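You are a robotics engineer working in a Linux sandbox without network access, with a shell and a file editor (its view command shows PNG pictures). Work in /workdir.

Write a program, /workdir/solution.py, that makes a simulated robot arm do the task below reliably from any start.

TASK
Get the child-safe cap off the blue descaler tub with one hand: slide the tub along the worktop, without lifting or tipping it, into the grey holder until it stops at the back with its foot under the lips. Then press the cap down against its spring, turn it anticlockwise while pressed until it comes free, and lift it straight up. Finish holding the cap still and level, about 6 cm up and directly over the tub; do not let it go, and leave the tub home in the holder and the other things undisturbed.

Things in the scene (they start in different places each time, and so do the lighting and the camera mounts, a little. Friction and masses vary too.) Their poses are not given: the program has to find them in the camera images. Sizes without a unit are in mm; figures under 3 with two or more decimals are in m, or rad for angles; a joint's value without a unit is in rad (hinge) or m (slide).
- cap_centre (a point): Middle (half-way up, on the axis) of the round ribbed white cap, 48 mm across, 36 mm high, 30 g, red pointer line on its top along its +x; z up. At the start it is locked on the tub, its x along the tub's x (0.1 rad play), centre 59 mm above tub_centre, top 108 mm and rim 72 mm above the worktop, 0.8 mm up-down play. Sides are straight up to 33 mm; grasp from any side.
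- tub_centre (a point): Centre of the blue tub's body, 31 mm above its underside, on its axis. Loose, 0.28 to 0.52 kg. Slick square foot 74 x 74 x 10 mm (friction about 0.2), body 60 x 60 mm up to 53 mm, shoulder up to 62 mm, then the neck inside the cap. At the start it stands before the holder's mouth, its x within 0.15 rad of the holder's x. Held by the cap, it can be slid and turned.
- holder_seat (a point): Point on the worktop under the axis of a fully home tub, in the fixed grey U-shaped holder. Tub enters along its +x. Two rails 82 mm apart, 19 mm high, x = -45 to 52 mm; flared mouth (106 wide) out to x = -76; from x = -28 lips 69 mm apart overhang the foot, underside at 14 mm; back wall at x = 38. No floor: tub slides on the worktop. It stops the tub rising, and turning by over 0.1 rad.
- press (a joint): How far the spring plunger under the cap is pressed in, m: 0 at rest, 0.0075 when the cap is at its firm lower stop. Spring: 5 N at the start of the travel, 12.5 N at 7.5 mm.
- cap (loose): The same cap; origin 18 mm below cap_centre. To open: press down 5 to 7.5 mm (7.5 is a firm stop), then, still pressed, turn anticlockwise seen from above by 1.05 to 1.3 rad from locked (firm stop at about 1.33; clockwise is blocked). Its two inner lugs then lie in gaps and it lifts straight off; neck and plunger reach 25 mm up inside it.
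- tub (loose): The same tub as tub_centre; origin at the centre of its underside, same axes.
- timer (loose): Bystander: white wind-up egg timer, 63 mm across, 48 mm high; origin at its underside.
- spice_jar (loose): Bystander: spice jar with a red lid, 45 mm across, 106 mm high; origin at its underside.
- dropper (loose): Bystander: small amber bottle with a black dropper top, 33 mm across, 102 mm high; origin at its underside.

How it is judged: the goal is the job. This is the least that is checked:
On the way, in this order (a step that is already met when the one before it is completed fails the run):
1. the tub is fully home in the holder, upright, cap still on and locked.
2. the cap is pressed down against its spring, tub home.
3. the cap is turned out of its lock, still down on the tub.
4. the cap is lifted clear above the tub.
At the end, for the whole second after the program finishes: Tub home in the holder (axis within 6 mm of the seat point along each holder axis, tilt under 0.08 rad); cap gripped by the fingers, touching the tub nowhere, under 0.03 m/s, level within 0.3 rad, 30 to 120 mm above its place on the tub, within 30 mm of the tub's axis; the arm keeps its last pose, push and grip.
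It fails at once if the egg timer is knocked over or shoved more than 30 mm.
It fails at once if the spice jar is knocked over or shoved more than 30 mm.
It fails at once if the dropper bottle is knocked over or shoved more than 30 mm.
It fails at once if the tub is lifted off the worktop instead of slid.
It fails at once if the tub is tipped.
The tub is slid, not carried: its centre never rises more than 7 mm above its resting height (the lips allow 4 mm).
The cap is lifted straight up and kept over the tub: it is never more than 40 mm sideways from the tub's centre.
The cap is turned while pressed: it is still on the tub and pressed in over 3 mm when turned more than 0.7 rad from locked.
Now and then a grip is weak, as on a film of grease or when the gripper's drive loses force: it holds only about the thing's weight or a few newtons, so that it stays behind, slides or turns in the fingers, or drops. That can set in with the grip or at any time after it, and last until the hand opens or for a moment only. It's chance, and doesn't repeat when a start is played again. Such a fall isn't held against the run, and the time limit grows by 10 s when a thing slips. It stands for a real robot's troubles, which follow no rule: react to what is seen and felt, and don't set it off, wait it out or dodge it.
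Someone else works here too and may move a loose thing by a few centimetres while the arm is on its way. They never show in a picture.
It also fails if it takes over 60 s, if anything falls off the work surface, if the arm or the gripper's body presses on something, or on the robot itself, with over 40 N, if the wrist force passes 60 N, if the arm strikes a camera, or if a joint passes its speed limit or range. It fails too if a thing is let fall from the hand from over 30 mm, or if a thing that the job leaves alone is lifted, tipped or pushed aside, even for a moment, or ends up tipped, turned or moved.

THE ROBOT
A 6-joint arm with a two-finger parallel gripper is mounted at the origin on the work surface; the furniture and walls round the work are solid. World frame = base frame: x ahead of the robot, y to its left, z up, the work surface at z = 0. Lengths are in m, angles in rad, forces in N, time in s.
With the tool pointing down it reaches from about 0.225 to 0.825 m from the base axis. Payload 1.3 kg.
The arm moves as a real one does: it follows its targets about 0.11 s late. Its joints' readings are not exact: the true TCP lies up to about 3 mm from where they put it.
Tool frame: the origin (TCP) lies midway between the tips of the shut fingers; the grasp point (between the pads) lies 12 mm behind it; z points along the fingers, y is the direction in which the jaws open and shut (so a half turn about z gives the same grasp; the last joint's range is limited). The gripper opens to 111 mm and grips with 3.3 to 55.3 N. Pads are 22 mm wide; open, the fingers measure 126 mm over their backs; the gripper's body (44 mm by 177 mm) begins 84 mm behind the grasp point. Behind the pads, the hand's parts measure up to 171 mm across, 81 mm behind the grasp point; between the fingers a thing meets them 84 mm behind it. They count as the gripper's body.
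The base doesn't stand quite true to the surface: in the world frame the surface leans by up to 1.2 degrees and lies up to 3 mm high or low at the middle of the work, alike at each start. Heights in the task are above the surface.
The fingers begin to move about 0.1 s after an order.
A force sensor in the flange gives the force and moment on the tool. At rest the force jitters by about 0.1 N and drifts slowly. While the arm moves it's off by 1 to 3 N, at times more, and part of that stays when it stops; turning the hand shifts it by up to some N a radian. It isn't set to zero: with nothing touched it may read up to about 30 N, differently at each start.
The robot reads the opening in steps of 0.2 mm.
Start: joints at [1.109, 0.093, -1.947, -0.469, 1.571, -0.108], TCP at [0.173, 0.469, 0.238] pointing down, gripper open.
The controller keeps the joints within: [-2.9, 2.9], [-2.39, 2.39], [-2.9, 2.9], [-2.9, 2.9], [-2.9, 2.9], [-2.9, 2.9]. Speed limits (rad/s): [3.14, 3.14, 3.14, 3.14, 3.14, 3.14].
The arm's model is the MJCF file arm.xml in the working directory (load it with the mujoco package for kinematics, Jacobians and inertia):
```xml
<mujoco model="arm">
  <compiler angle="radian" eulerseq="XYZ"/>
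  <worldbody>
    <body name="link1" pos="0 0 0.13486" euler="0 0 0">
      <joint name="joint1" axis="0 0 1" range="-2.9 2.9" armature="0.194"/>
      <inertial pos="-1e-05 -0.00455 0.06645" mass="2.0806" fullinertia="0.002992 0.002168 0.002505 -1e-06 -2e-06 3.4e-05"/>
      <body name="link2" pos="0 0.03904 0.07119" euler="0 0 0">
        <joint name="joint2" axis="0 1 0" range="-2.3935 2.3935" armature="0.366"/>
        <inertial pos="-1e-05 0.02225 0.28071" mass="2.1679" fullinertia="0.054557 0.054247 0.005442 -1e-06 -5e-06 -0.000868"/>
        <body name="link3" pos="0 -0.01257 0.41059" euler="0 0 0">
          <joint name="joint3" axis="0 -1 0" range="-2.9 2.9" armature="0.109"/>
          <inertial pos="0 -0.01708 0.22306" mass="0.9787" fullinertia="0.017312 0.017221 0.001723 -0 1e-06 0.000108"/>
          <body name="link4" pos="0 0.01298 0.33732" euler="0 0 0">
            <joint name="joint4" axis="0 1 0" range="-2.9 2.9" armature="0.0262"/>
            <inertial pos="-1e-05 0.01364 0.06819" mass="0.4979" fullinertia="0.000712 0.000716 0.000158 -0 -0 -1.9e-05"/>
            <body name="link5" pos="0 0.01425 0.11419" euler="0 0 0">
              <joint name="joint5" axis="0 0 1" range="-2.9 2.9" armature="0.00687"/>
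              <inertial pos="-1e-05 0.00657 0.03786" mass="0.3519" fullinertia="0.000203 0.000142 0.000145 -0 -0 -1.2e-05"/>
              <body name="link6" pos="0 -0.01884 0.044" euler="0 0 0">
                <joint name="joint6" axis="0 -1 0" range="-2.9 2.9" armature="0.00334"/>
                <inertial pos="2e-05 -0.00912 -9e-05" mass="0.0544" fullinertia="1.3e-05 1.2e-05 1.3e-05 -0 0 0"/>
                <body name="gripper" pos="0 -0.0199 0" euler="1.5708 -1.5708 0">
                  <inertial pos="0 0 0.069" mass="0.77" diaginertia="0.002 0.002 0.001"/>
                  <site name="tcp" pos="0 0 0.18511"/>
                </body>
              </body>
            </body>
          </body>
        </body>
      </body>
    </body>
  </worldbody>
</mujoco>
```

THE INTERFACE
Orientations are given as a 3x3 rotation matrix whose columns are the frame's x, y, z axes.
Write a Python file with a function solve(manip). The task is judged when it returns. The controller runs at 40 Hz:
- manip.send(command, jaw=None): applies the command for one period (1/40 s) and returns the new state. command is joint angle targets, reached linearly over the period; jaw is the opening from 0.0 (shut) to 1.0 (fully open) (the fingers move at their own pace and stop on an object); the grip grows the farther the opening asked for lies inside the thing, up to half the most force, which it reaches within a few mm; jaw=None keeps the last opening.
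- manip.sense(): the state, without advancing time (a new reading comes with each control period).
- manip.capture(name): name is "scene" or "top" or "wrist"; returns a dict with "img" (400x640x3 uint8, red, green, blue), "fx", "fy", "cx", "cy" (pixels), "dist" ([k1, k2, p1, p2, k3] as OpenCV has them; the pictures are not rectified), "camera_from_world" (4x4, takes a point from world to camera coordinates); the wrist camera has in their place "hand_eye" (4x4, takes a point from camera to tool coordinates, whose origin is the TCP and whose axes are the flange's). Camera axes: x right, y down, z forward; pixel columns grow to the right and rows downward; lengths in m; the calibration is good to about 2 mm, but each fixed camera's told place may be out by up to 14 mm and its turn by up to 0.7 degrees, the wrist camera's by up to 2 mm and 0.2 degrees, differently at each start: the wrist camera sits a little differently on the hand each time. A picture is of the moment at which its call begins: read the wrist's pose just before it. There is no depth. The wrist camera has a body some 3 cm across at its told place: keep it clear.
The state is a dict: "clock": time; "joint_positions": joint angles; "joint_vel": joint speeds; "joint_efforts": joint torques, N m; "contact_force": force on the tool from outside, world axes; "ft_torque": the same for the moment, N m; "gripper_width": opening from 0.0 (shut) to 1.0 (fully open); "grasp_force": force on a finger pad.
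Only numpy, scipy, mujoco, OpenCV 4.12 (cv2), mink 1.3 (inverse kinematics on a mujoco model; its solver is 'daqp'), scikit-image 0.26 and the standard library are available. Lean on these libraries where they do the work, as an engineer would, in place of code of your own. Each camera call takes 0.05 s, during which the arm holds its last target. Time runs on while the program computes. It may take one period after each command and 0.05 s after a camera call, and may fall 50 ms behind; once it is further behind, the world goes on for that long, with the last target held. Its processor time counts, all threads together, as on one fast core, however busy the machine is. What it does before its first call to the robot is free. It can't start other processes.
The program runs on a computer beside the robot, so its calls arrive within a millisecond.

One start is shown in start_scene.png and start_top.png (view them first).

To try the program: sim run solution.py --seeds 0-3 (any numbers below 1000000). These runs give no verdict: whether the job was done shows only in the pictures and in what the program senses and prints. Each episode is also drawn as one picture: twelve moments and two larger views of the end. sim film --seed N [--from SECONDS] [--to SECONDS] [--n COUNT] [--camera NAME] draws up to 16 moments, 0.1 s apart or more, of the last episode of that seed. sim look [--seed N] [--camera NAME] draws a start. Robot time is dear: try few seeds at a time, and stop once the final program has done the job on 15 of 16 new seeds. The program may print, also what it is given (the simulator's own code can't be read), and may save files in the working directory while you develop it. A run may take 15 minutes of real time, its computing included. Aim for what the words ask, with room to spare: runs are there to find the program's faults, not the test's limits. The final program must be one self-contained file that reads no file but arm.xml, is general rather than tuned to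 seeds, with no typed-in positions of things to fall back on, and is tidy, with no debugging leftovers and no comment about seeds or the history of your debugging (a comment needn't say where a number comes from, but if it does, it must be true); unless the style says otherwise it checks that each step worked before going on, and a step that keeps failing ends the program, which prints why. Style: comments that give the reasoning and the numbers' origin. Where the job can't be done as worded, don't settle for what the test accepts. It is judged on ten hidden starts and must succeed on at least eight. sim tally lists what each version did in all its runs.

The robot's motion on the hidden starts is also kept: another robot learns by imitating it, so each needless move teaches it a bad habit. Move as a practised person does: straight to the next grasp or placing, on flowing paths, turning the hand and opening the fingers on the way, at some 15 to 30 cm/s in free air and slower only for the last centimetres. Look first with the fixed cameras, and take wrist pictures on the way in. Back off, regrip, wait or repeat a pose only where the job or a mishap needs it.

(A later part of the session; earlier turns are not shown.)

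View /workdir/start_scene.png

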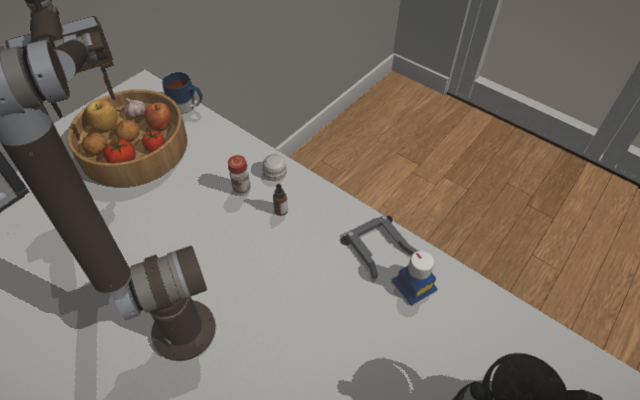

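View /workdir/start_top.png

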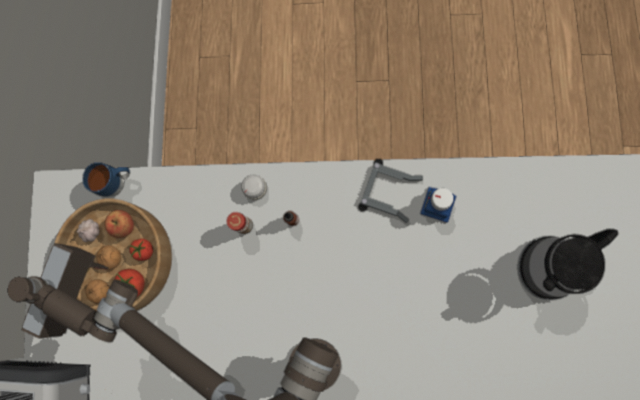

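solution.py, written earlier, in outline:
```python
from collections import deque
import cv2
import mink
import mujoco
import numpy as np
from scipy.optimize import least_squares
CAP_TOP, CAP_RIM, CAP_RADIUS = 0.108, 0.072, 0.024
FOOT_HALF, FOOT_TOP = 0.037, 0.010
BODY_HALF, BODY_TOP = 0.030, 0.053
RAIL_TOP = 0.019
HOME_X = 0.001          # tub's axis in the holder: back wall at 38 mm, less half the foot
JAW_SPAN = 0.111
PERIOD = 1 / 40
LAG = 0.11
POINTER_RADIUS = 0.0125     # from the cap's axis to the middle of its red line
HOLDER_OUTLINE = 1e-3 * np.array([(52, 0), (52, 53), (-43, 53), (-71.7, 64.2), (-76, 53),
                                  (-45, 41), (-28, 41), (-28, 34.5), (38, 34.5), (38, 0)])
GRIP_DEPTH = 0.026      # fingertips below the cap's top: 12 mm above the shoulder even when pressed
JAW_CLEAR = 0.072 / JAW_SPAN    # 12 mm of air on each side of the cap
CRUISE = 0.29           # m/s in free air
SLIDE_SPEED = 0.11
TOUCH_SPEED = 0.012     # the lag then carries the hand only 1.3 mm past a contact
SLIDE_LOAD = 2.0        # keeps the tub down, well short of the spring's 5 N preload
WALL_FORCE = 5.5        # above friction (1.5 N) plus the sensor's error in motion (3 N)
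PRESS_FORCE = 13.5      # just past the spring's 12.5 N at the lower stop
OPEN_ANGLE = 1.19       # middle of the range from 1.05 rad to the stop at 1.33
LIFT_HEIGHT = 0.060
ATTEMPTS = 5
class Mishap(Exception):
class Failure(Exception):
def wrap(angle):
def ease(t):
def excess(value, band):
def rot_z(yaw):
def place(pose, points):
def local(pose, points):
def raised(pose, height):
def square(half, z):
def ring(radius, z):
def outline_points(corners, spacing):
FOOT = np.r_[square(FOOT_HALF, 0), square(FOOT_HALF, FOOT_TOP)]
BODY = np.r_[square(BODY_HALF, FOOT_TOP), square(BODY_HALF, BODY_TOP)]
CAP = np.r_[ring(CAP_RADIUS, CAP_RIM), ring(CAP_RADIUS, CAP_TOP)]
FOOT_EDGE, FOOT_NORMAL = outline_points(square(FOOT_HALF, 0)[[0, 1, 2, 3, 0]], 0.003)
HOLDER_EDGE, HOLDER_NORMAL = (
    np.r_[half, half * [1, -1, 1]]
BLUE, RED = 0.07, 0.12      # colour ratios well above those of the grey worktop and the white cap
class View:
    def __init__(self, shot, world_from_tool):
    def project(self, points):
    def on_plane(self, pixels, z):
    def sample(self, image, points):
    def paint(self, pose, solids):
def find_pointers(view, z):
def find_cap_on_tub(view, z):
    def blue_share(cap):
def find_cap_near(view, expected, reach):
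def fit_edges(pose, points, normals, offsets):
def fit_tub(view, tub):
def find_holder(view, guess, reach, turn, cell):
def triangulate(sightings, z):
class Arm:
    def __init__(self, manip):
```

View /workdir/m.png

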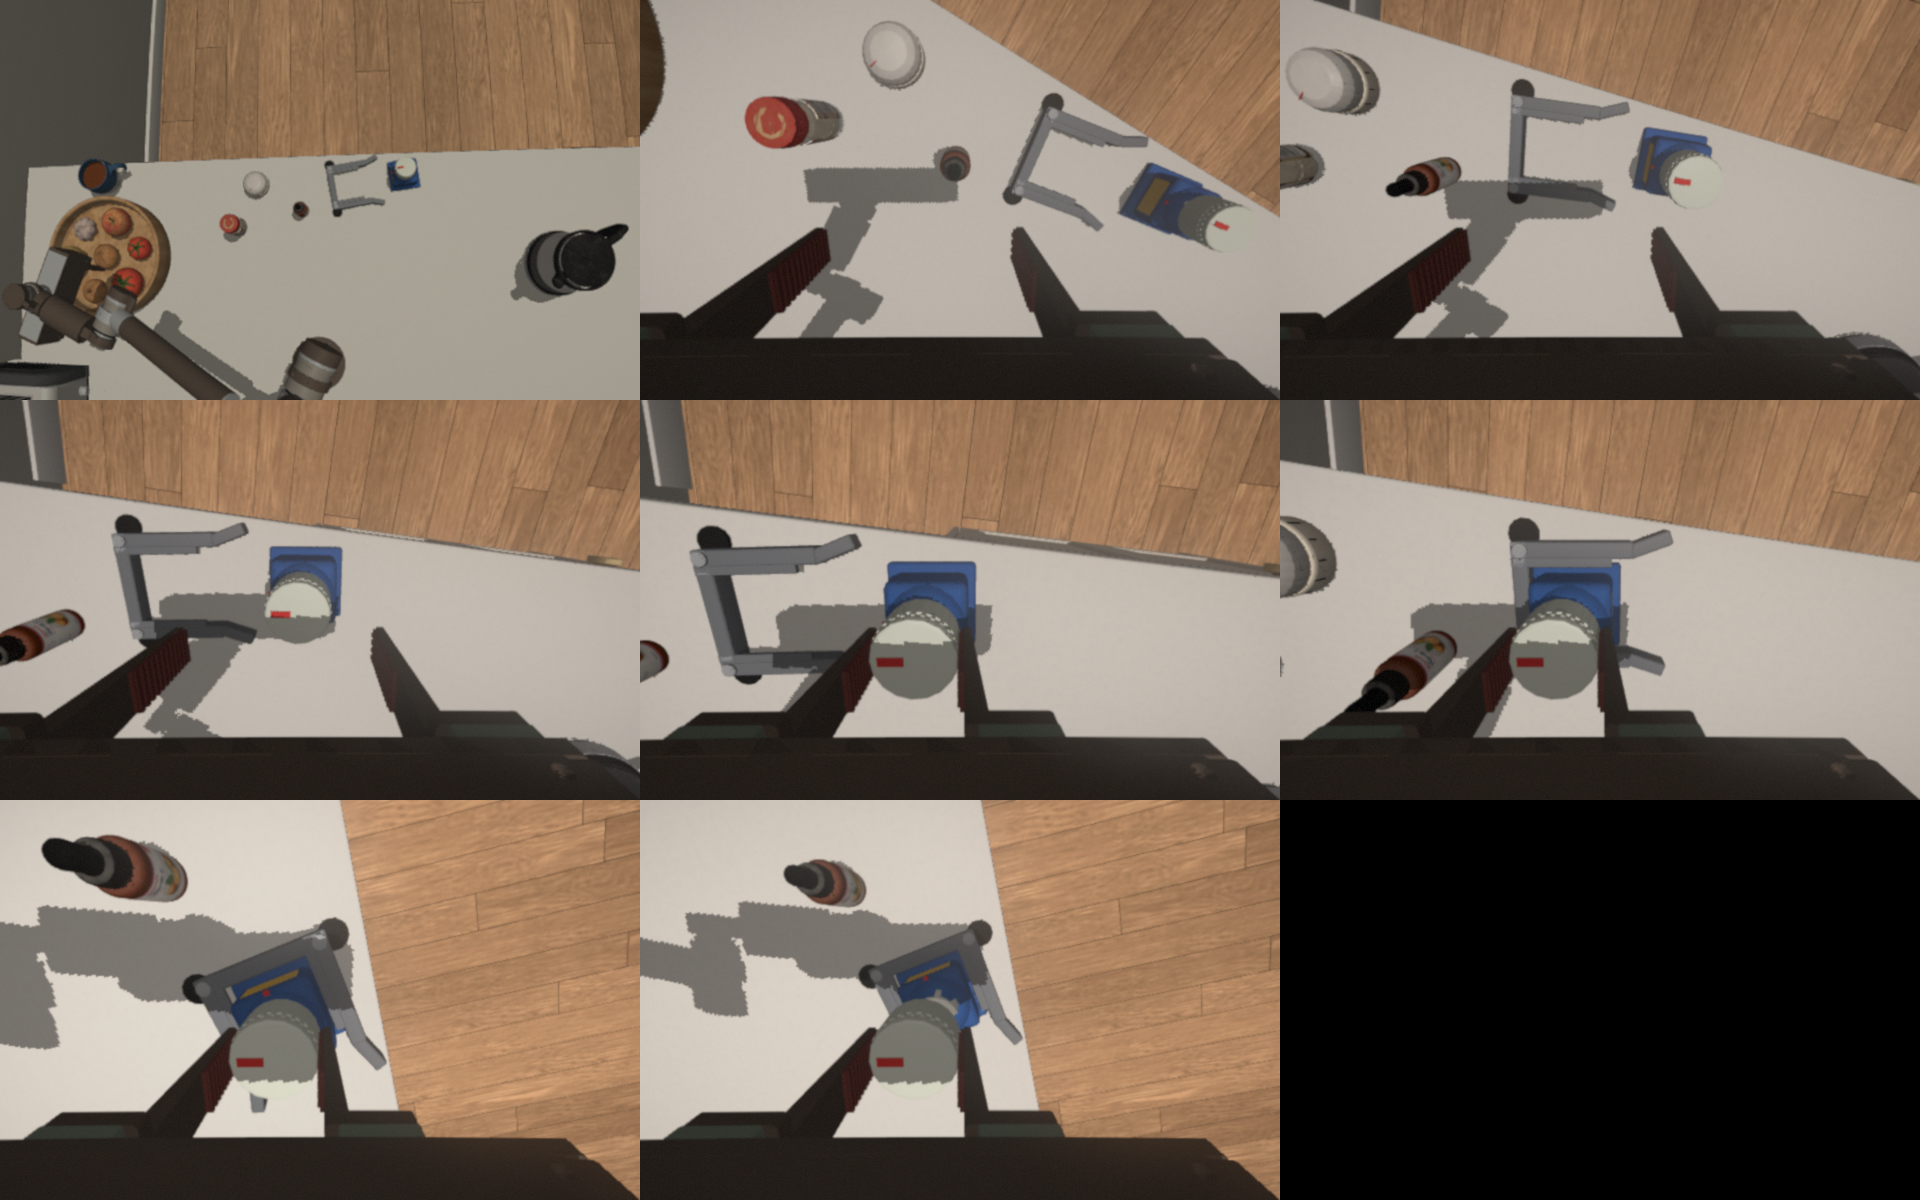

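```bash
cd /workdir; mkdir -p looks; for s in $(seq 100 139); do f=$(sim look --seed $s --camera top | awk '{print $2}'); mv $f looks/top_$s.png; done
cat > a3.py <<'E'
import pickle,glob,cv2,numpy as np
import solution as S
np.set_printoptions(precision=0,suppress=True,linewidth=200)
c=pickle.load(open(sorted(glob.glob('data/p0*'))[0],'rb'))['top'];T=[]
for f in sorted(glob.glob('looks/top*')):
    im=cv2.imread(f);c['img']=im[...,::-1].copy();v=S.View(c,None)
    caps=S.find_pointers(v,.108);sh=[]
    for cap in caps:
        e=v.paint(S.raised(cap,-.108),[(S.FOOT,1),(S.BODY,1),(S.CAP,0)])>0;sh.append((v.blueness[e]>S.BLUE).mean()*100)
    cap=S.find_cap_on_tub(v,.108)
    tub=None if cap is None else S.fit_tub(v,S.raised(cap,-.108))
    if tub is None: print(f,'FAIL',caps,sh);T.append(cv2.resize(im[130:270,320:520],(400,280)));continue
    h=S.find_holder(v,np.r_[S.place(tub,[.155,0,0]),tub[3]],.065,.3,.002)
    print(f,np.sort(sh)[::-1][:3],tub*1e3,'dyaw',round(cap[3]-tub[3],2),None if h is None else (S.local(h,tub[:3])*1e3,round(tub[3]-h[3],2)),'table %.3f'%np.median(v.blueness[280:330,380:460]))
    im=cv2.resize(im,None,fx=2,fy=2)
    for P in (S.place(tub,S.FOOT_EDGE),S.place(h,S.HOLDER_EDGE)):
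        for p in v.project(P): im[int(p[1]*2+1),int(p[0]*2+1)]=(0,255,0)
    x,y=(v.project(h[:3])*2).astype(int);T.append(im[y-140:y+140,x-160:x+240])
cv2.imwrite('m.png',np.vstack([np.hstack(T[i:i+5]) for i in range(0,40,5)]))
E
python a3.py
python -c "
import pickle,glob,numpy as np
np.set_printoptions(precision=2,suppress=True)
d=pickle.load(open(sorted(glob.glob('data/r_*'))[-1],'rb'))
for i,(p,q,j,s) in enumerate(d['log'][:110]):
    if i<10 or 74<i<90: print(round(s['clock'],3),s['joint_vel'])"
```

View /workdir/m.png

```text
looks/top_100.png FAIL [array([ 0., -0.,  0.,  1.]), array([ 0., -0.,  0., -2.]), array([0., 0., 0., 1.]), array([ 0.,  1.,  0., -2.])] [np.float64(31.63265306122449), np.float64(12.824956672443674), np.float64(0.0), np.float64(0.0)]
looks/top_101.png [70. 34.  0.] [ 385. -281.    0. 1449.] dyaw 0.04 (array([-132.,    2.,    0.]), np.float64(-0.02)) table -0.023
looks/top_102.png [69. 28.  0.] [ 379. -274.    0. 1396.] dyaw 0.06 (array([-127.,   -3.,    0.]), np.float64(0.02)) table -0.015
looks/top_103.png [76. 34.  0.] [ 401. -290.    0. 1708.] dyaw 0.03 (array([-123.,  -14.,    0.]), np.float64(0.05)) table -0.009
looks/top_104.png [74. 30.] [ 381. -254.    0. 1240.] dyaw 0.04 (array([-131.,    4.,    0.]), np.float64(-0.03)) table -0.017
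looks/top_105.png [74. 32. 21.] [ 418. -219.    0. 1502.] dyaw -0.0 (array([-131.,   -9.,    0.]), np.float64(0.01)) table -0.012
looks/top_106.png [69. 33.  0.] [ 292. -290.    0.  957.] dyaw -0.02 (array([-120.,  -13.,    0.]), np.float64(-0.09)) table -0.019
looks/top_107.png [68. 32.  0.] [ 293. -265.    0. 1259.] dyaw -0.01 (array([-127.,  -13.,    0.]), np.float64(0.16)) table 0.002
looks/top_108.png [78. 34.] [ 399. -275.    0. 1469.] dyaw 0.03 (array([-133.,  -16.,    0.]), np.float64(0.12)) table -0.016
looks/top_109.png [65. 29.  0.] [ 292. -203.    0.  970.] dyaw 0.03 (array([-127.,  -12.,    0.]), np.float64(0.01)) table -0.017
looks/top_110.png [73. 32.  0.] [ 374. -268.    0. 1503.] dyaw -0.03 (array([-132.,    5.,    0.]), np.float64(0.08)) table -0.025
looks/top_111.png [70. 30.  0.] [ 393. -333.    0. 1711.] dyaw 0.02 (array([-128.,  -12.,    0.]), np.float64(0.14)) table -0.039
looks/top_112.png [61. 24.  0.] [ 242. -189.    0.  673.] dyaw 0.06 (array([-132.,   -4.,    0.]), np.float64(-0.06)) table -0.026
looks/top_113.png [69. 30.] [ 374. -314.    0. 1391.] dyaw -0.02 (array([-129.,    7.,    0.]), np.float64(-0.1)) table -0.013
looks/top_114.png [78. 34.  0.] [ 406. -326.    0. 1562.] dyaw -0.02 (array([-128.,   -2.,    0.]), np.float64(0.02)) table 0.000
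looks/top_115.png [78. 35.  0.] [ 421. -273.    0. 1611.] dyaw 0.03 (array([-138.,  -14.,    0.]), np.float64(-0.02)) table 0.004
looks/top_116.png [42. 19.  0.] [ 391. -198.    0. 1692.] dyaw -0.01 (array([-130.,   -2.,    0.]), np.float64(0.02)) table -0.007
looks/top_117.png [69. 31.  0.] [ 394. -331.    0. 1321.] dyaw 0.0 (array([-129.,   -9.,    0.]), np.float64(-0.03)) table -0.018
looks/top_118.png [72. 32.  9.] [ 385. -196.    0. 1416.] dyaw -0.04 (array([-124.,  -16.,    0.]), np.float64(0.13)) table -0.014
looks/top_119.png [75. 33.  0.] [ 394. -214.    0. 1147.] dyaw 0.05 (array([-120.,  -16.,    0.]), np.float64(-0.13)) table -0.011
looks/top_120.png [77. 34.] [ 421. -312.    0. 1523.] dyaw 0.03 (array([-129.,   -1.,    0.]), np.float64(-0.02)) table 0.000
looks/top_121.png [73. 35.  0.] [ 388. -272.    0. 1477.] dyaw -0.02 (array([-124.,    3.,    0.]), np.float64(-0.03)) table -0.012
looks/top_122.png [59. 27.  0.] [ 396. -296.    0. 1196.] dyaw -0.0 (array([-124.,   -5.,    0.]), np.float64(-0.12)) table -0.022
looks/top_123.png [71. 33.  0.] [ 373. -326.    0. 1206.] dyaw -0.02 (array([-135.,    4.,    0.]), np.float64(-0.06)) table -0.026
looks/top_124.png [63. 29.  0.] [ 282. -217.    0. 1119.] dyaw -0.03 (array([-125.,    9.,    0.]), np.float64(0.02)) table -0.025
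looks/top_125.png [62. 23.  0.] [ 382. -287.    0. 1372.] dyaw 0.04 (array([-135.,    2.,    0.]), np.float64(0.11)) table -0.015
looks/top_126.png [72. 31.  0.] [ 431. -197.    0. 1874.] dyaw -0.01 (array([-137.,  -13.,    0.]), np.float64(0.14)) table -0.021
looks/top_127.png [69. 30.] [ 412. -323.    0. 1780.] dyaw -0.02 (array([-134.,   -2.,    0.]), np.float64(0.1)) table -0.013
looks/top_128.png [78. 35.  0.] [ 407. -273.    0. 1531.] dyaw -0.05 (array([-137.,   -3.,    0.]), np.float64(0.11)) table -0.016
looks/top_129.png [72. 33.  0.] [ 384. -302.    0. 1603.] dyaw 0.0 (array([-129.,    6.,    0.]), np.float64(-0.05)) table -0.026
looks/top_130.png [72. 33.  0.] [ 405. -304.    0. 1436.] dyaw 0.03 (array([-123.,   -4.,    0.]), np.float64(0.01)) table -0.010
looks/top_131.png [73. 38. 31.] [ 367. -261.    0. 1276.] dyaw 0.0 (array([-134.,    9.,    0.]), np.float64(0.03)) table -0.023
looks/top_132.png [71. 33. 32.] [ 407. -206.    0. 1773.] dyaw -0.0 (array([-124.,   -1.,    0.]), np.float64(0.13)) table -0.032
looks/top_133.png [72. 33.  0.] [ 413. -267.    0. 1634.] dyaw 0.04 (array([-127.,  -12.,    0.]), np.float64(0.12)) table -0.016
looks/top_134.png [71. 31. 12.] [ 404. -292.    0. 1664.] dyaw -0.03 (array([-135.,    6.,    0.]), np.float64(0.04)) table -0.033
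looks/top_135.png [66. 30.  0.] [ 443. -302.    0. 1709.] dyaw 0.01 (array([-132.,  -13.,    0.]), np.float64(0.01)) table -0.044
looks/top_136.png [75. 32. 17.] [ 365. -312.    0. 1273.] dyaw -0.01 (array([-123.,   -3.,    0.]), np.float64(-0.08)) table -0.008
looks/top_137.png [79. 36.  0.] [ 425. -309.    0. 1497.] dyaw 0.04 (array([-131.,   -6.,    0.]), np.float64(-0.04)) table 0.002
looks/top_138.png [59. 27.  0.] [ 407. -219.    0. 1592.] dyaw -0.06 (array([-123.,   -3.,    0.]), np.float64(-0.09)) table -0.019
looks/top_139.png [75. 29.] [ 343. -252.    0. 1119.] dyaw -0.02 (array([-117.,  -11.,    0.]), np.float64(-0.08)) table -0.018
0.075 [ 0. -0. -0.  0.  0.  0.]
0.1 [-0.   -0.02 -0.04 -0.08  0.01 -0.  ]
0.125 [-0.02 -0.08 -0.16 -0.13  0.05  0.  ]
0.15 [-0.02 -0.08 -0.18 -0.12  0.06 -0.  ]
0.175 [-0.03 -0.06 -0.17 -0.12  0.05 -0.01]
0.2 [-0.04 -0.07 -0.16 -0.11  0.06  0.  ]
0.225 [-0.05 -0.1  -0.16 -0.1   0.08 -0.01]
0.25 [-0.06 -0.12 -0.16 -0.1   0.09 -0.01]
0.275 [-0.06 -0.14 -0.17 -0.09 -0.07 -0.01]
0.3 [-0.08 -0.17 -0.19 -0.08 -0.03 -0.  ]
1.95 [-0.76  0.27  0.03 -0.15 -0.01 -0.33]
1.975 [-0.76  0.28  0.06 -0.17  0.   -0.31]
2.05 [-0.75  0.2   0.08 -0.12  0.05 -0.18]
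2.075 [-0.44  0.2   0.09 -0.13 -0.79  0.07]
2.1 [-0.49  0.2   0.09 -0.13  0.67 -0.25]
2.125 [-0.48  0.3   0.13 -0.17  0.7  -0.28]
2.15 [-0.32  0.37  0.17 -0.18 -0.6  -0.26]
2.175 [-0.76  0.33  0.15 -0.17  0.66 -0.74]
2.2 [-0.68  0.46  0.24 -0.23 -0.6  -0.54]
2.225 [-0.76  0.45  0.25 -0.2  -0.46 -0.23]
2.25 [-0.84  0.44  0.25 -0.2   0.23 -0.32]
2.275 [-0.8   0.49  0.28 -0.22  0.16 -0.3 ]
2.3 [-0.77  0.5   0.29 -0.21  0.11 -0.27]
2.325 [-0.75  0.49  0.29 -0.2   0.06 -0.25]
2.35 [-0.69  0.51  0.3  -0.2  -0.09 -0.22]
```

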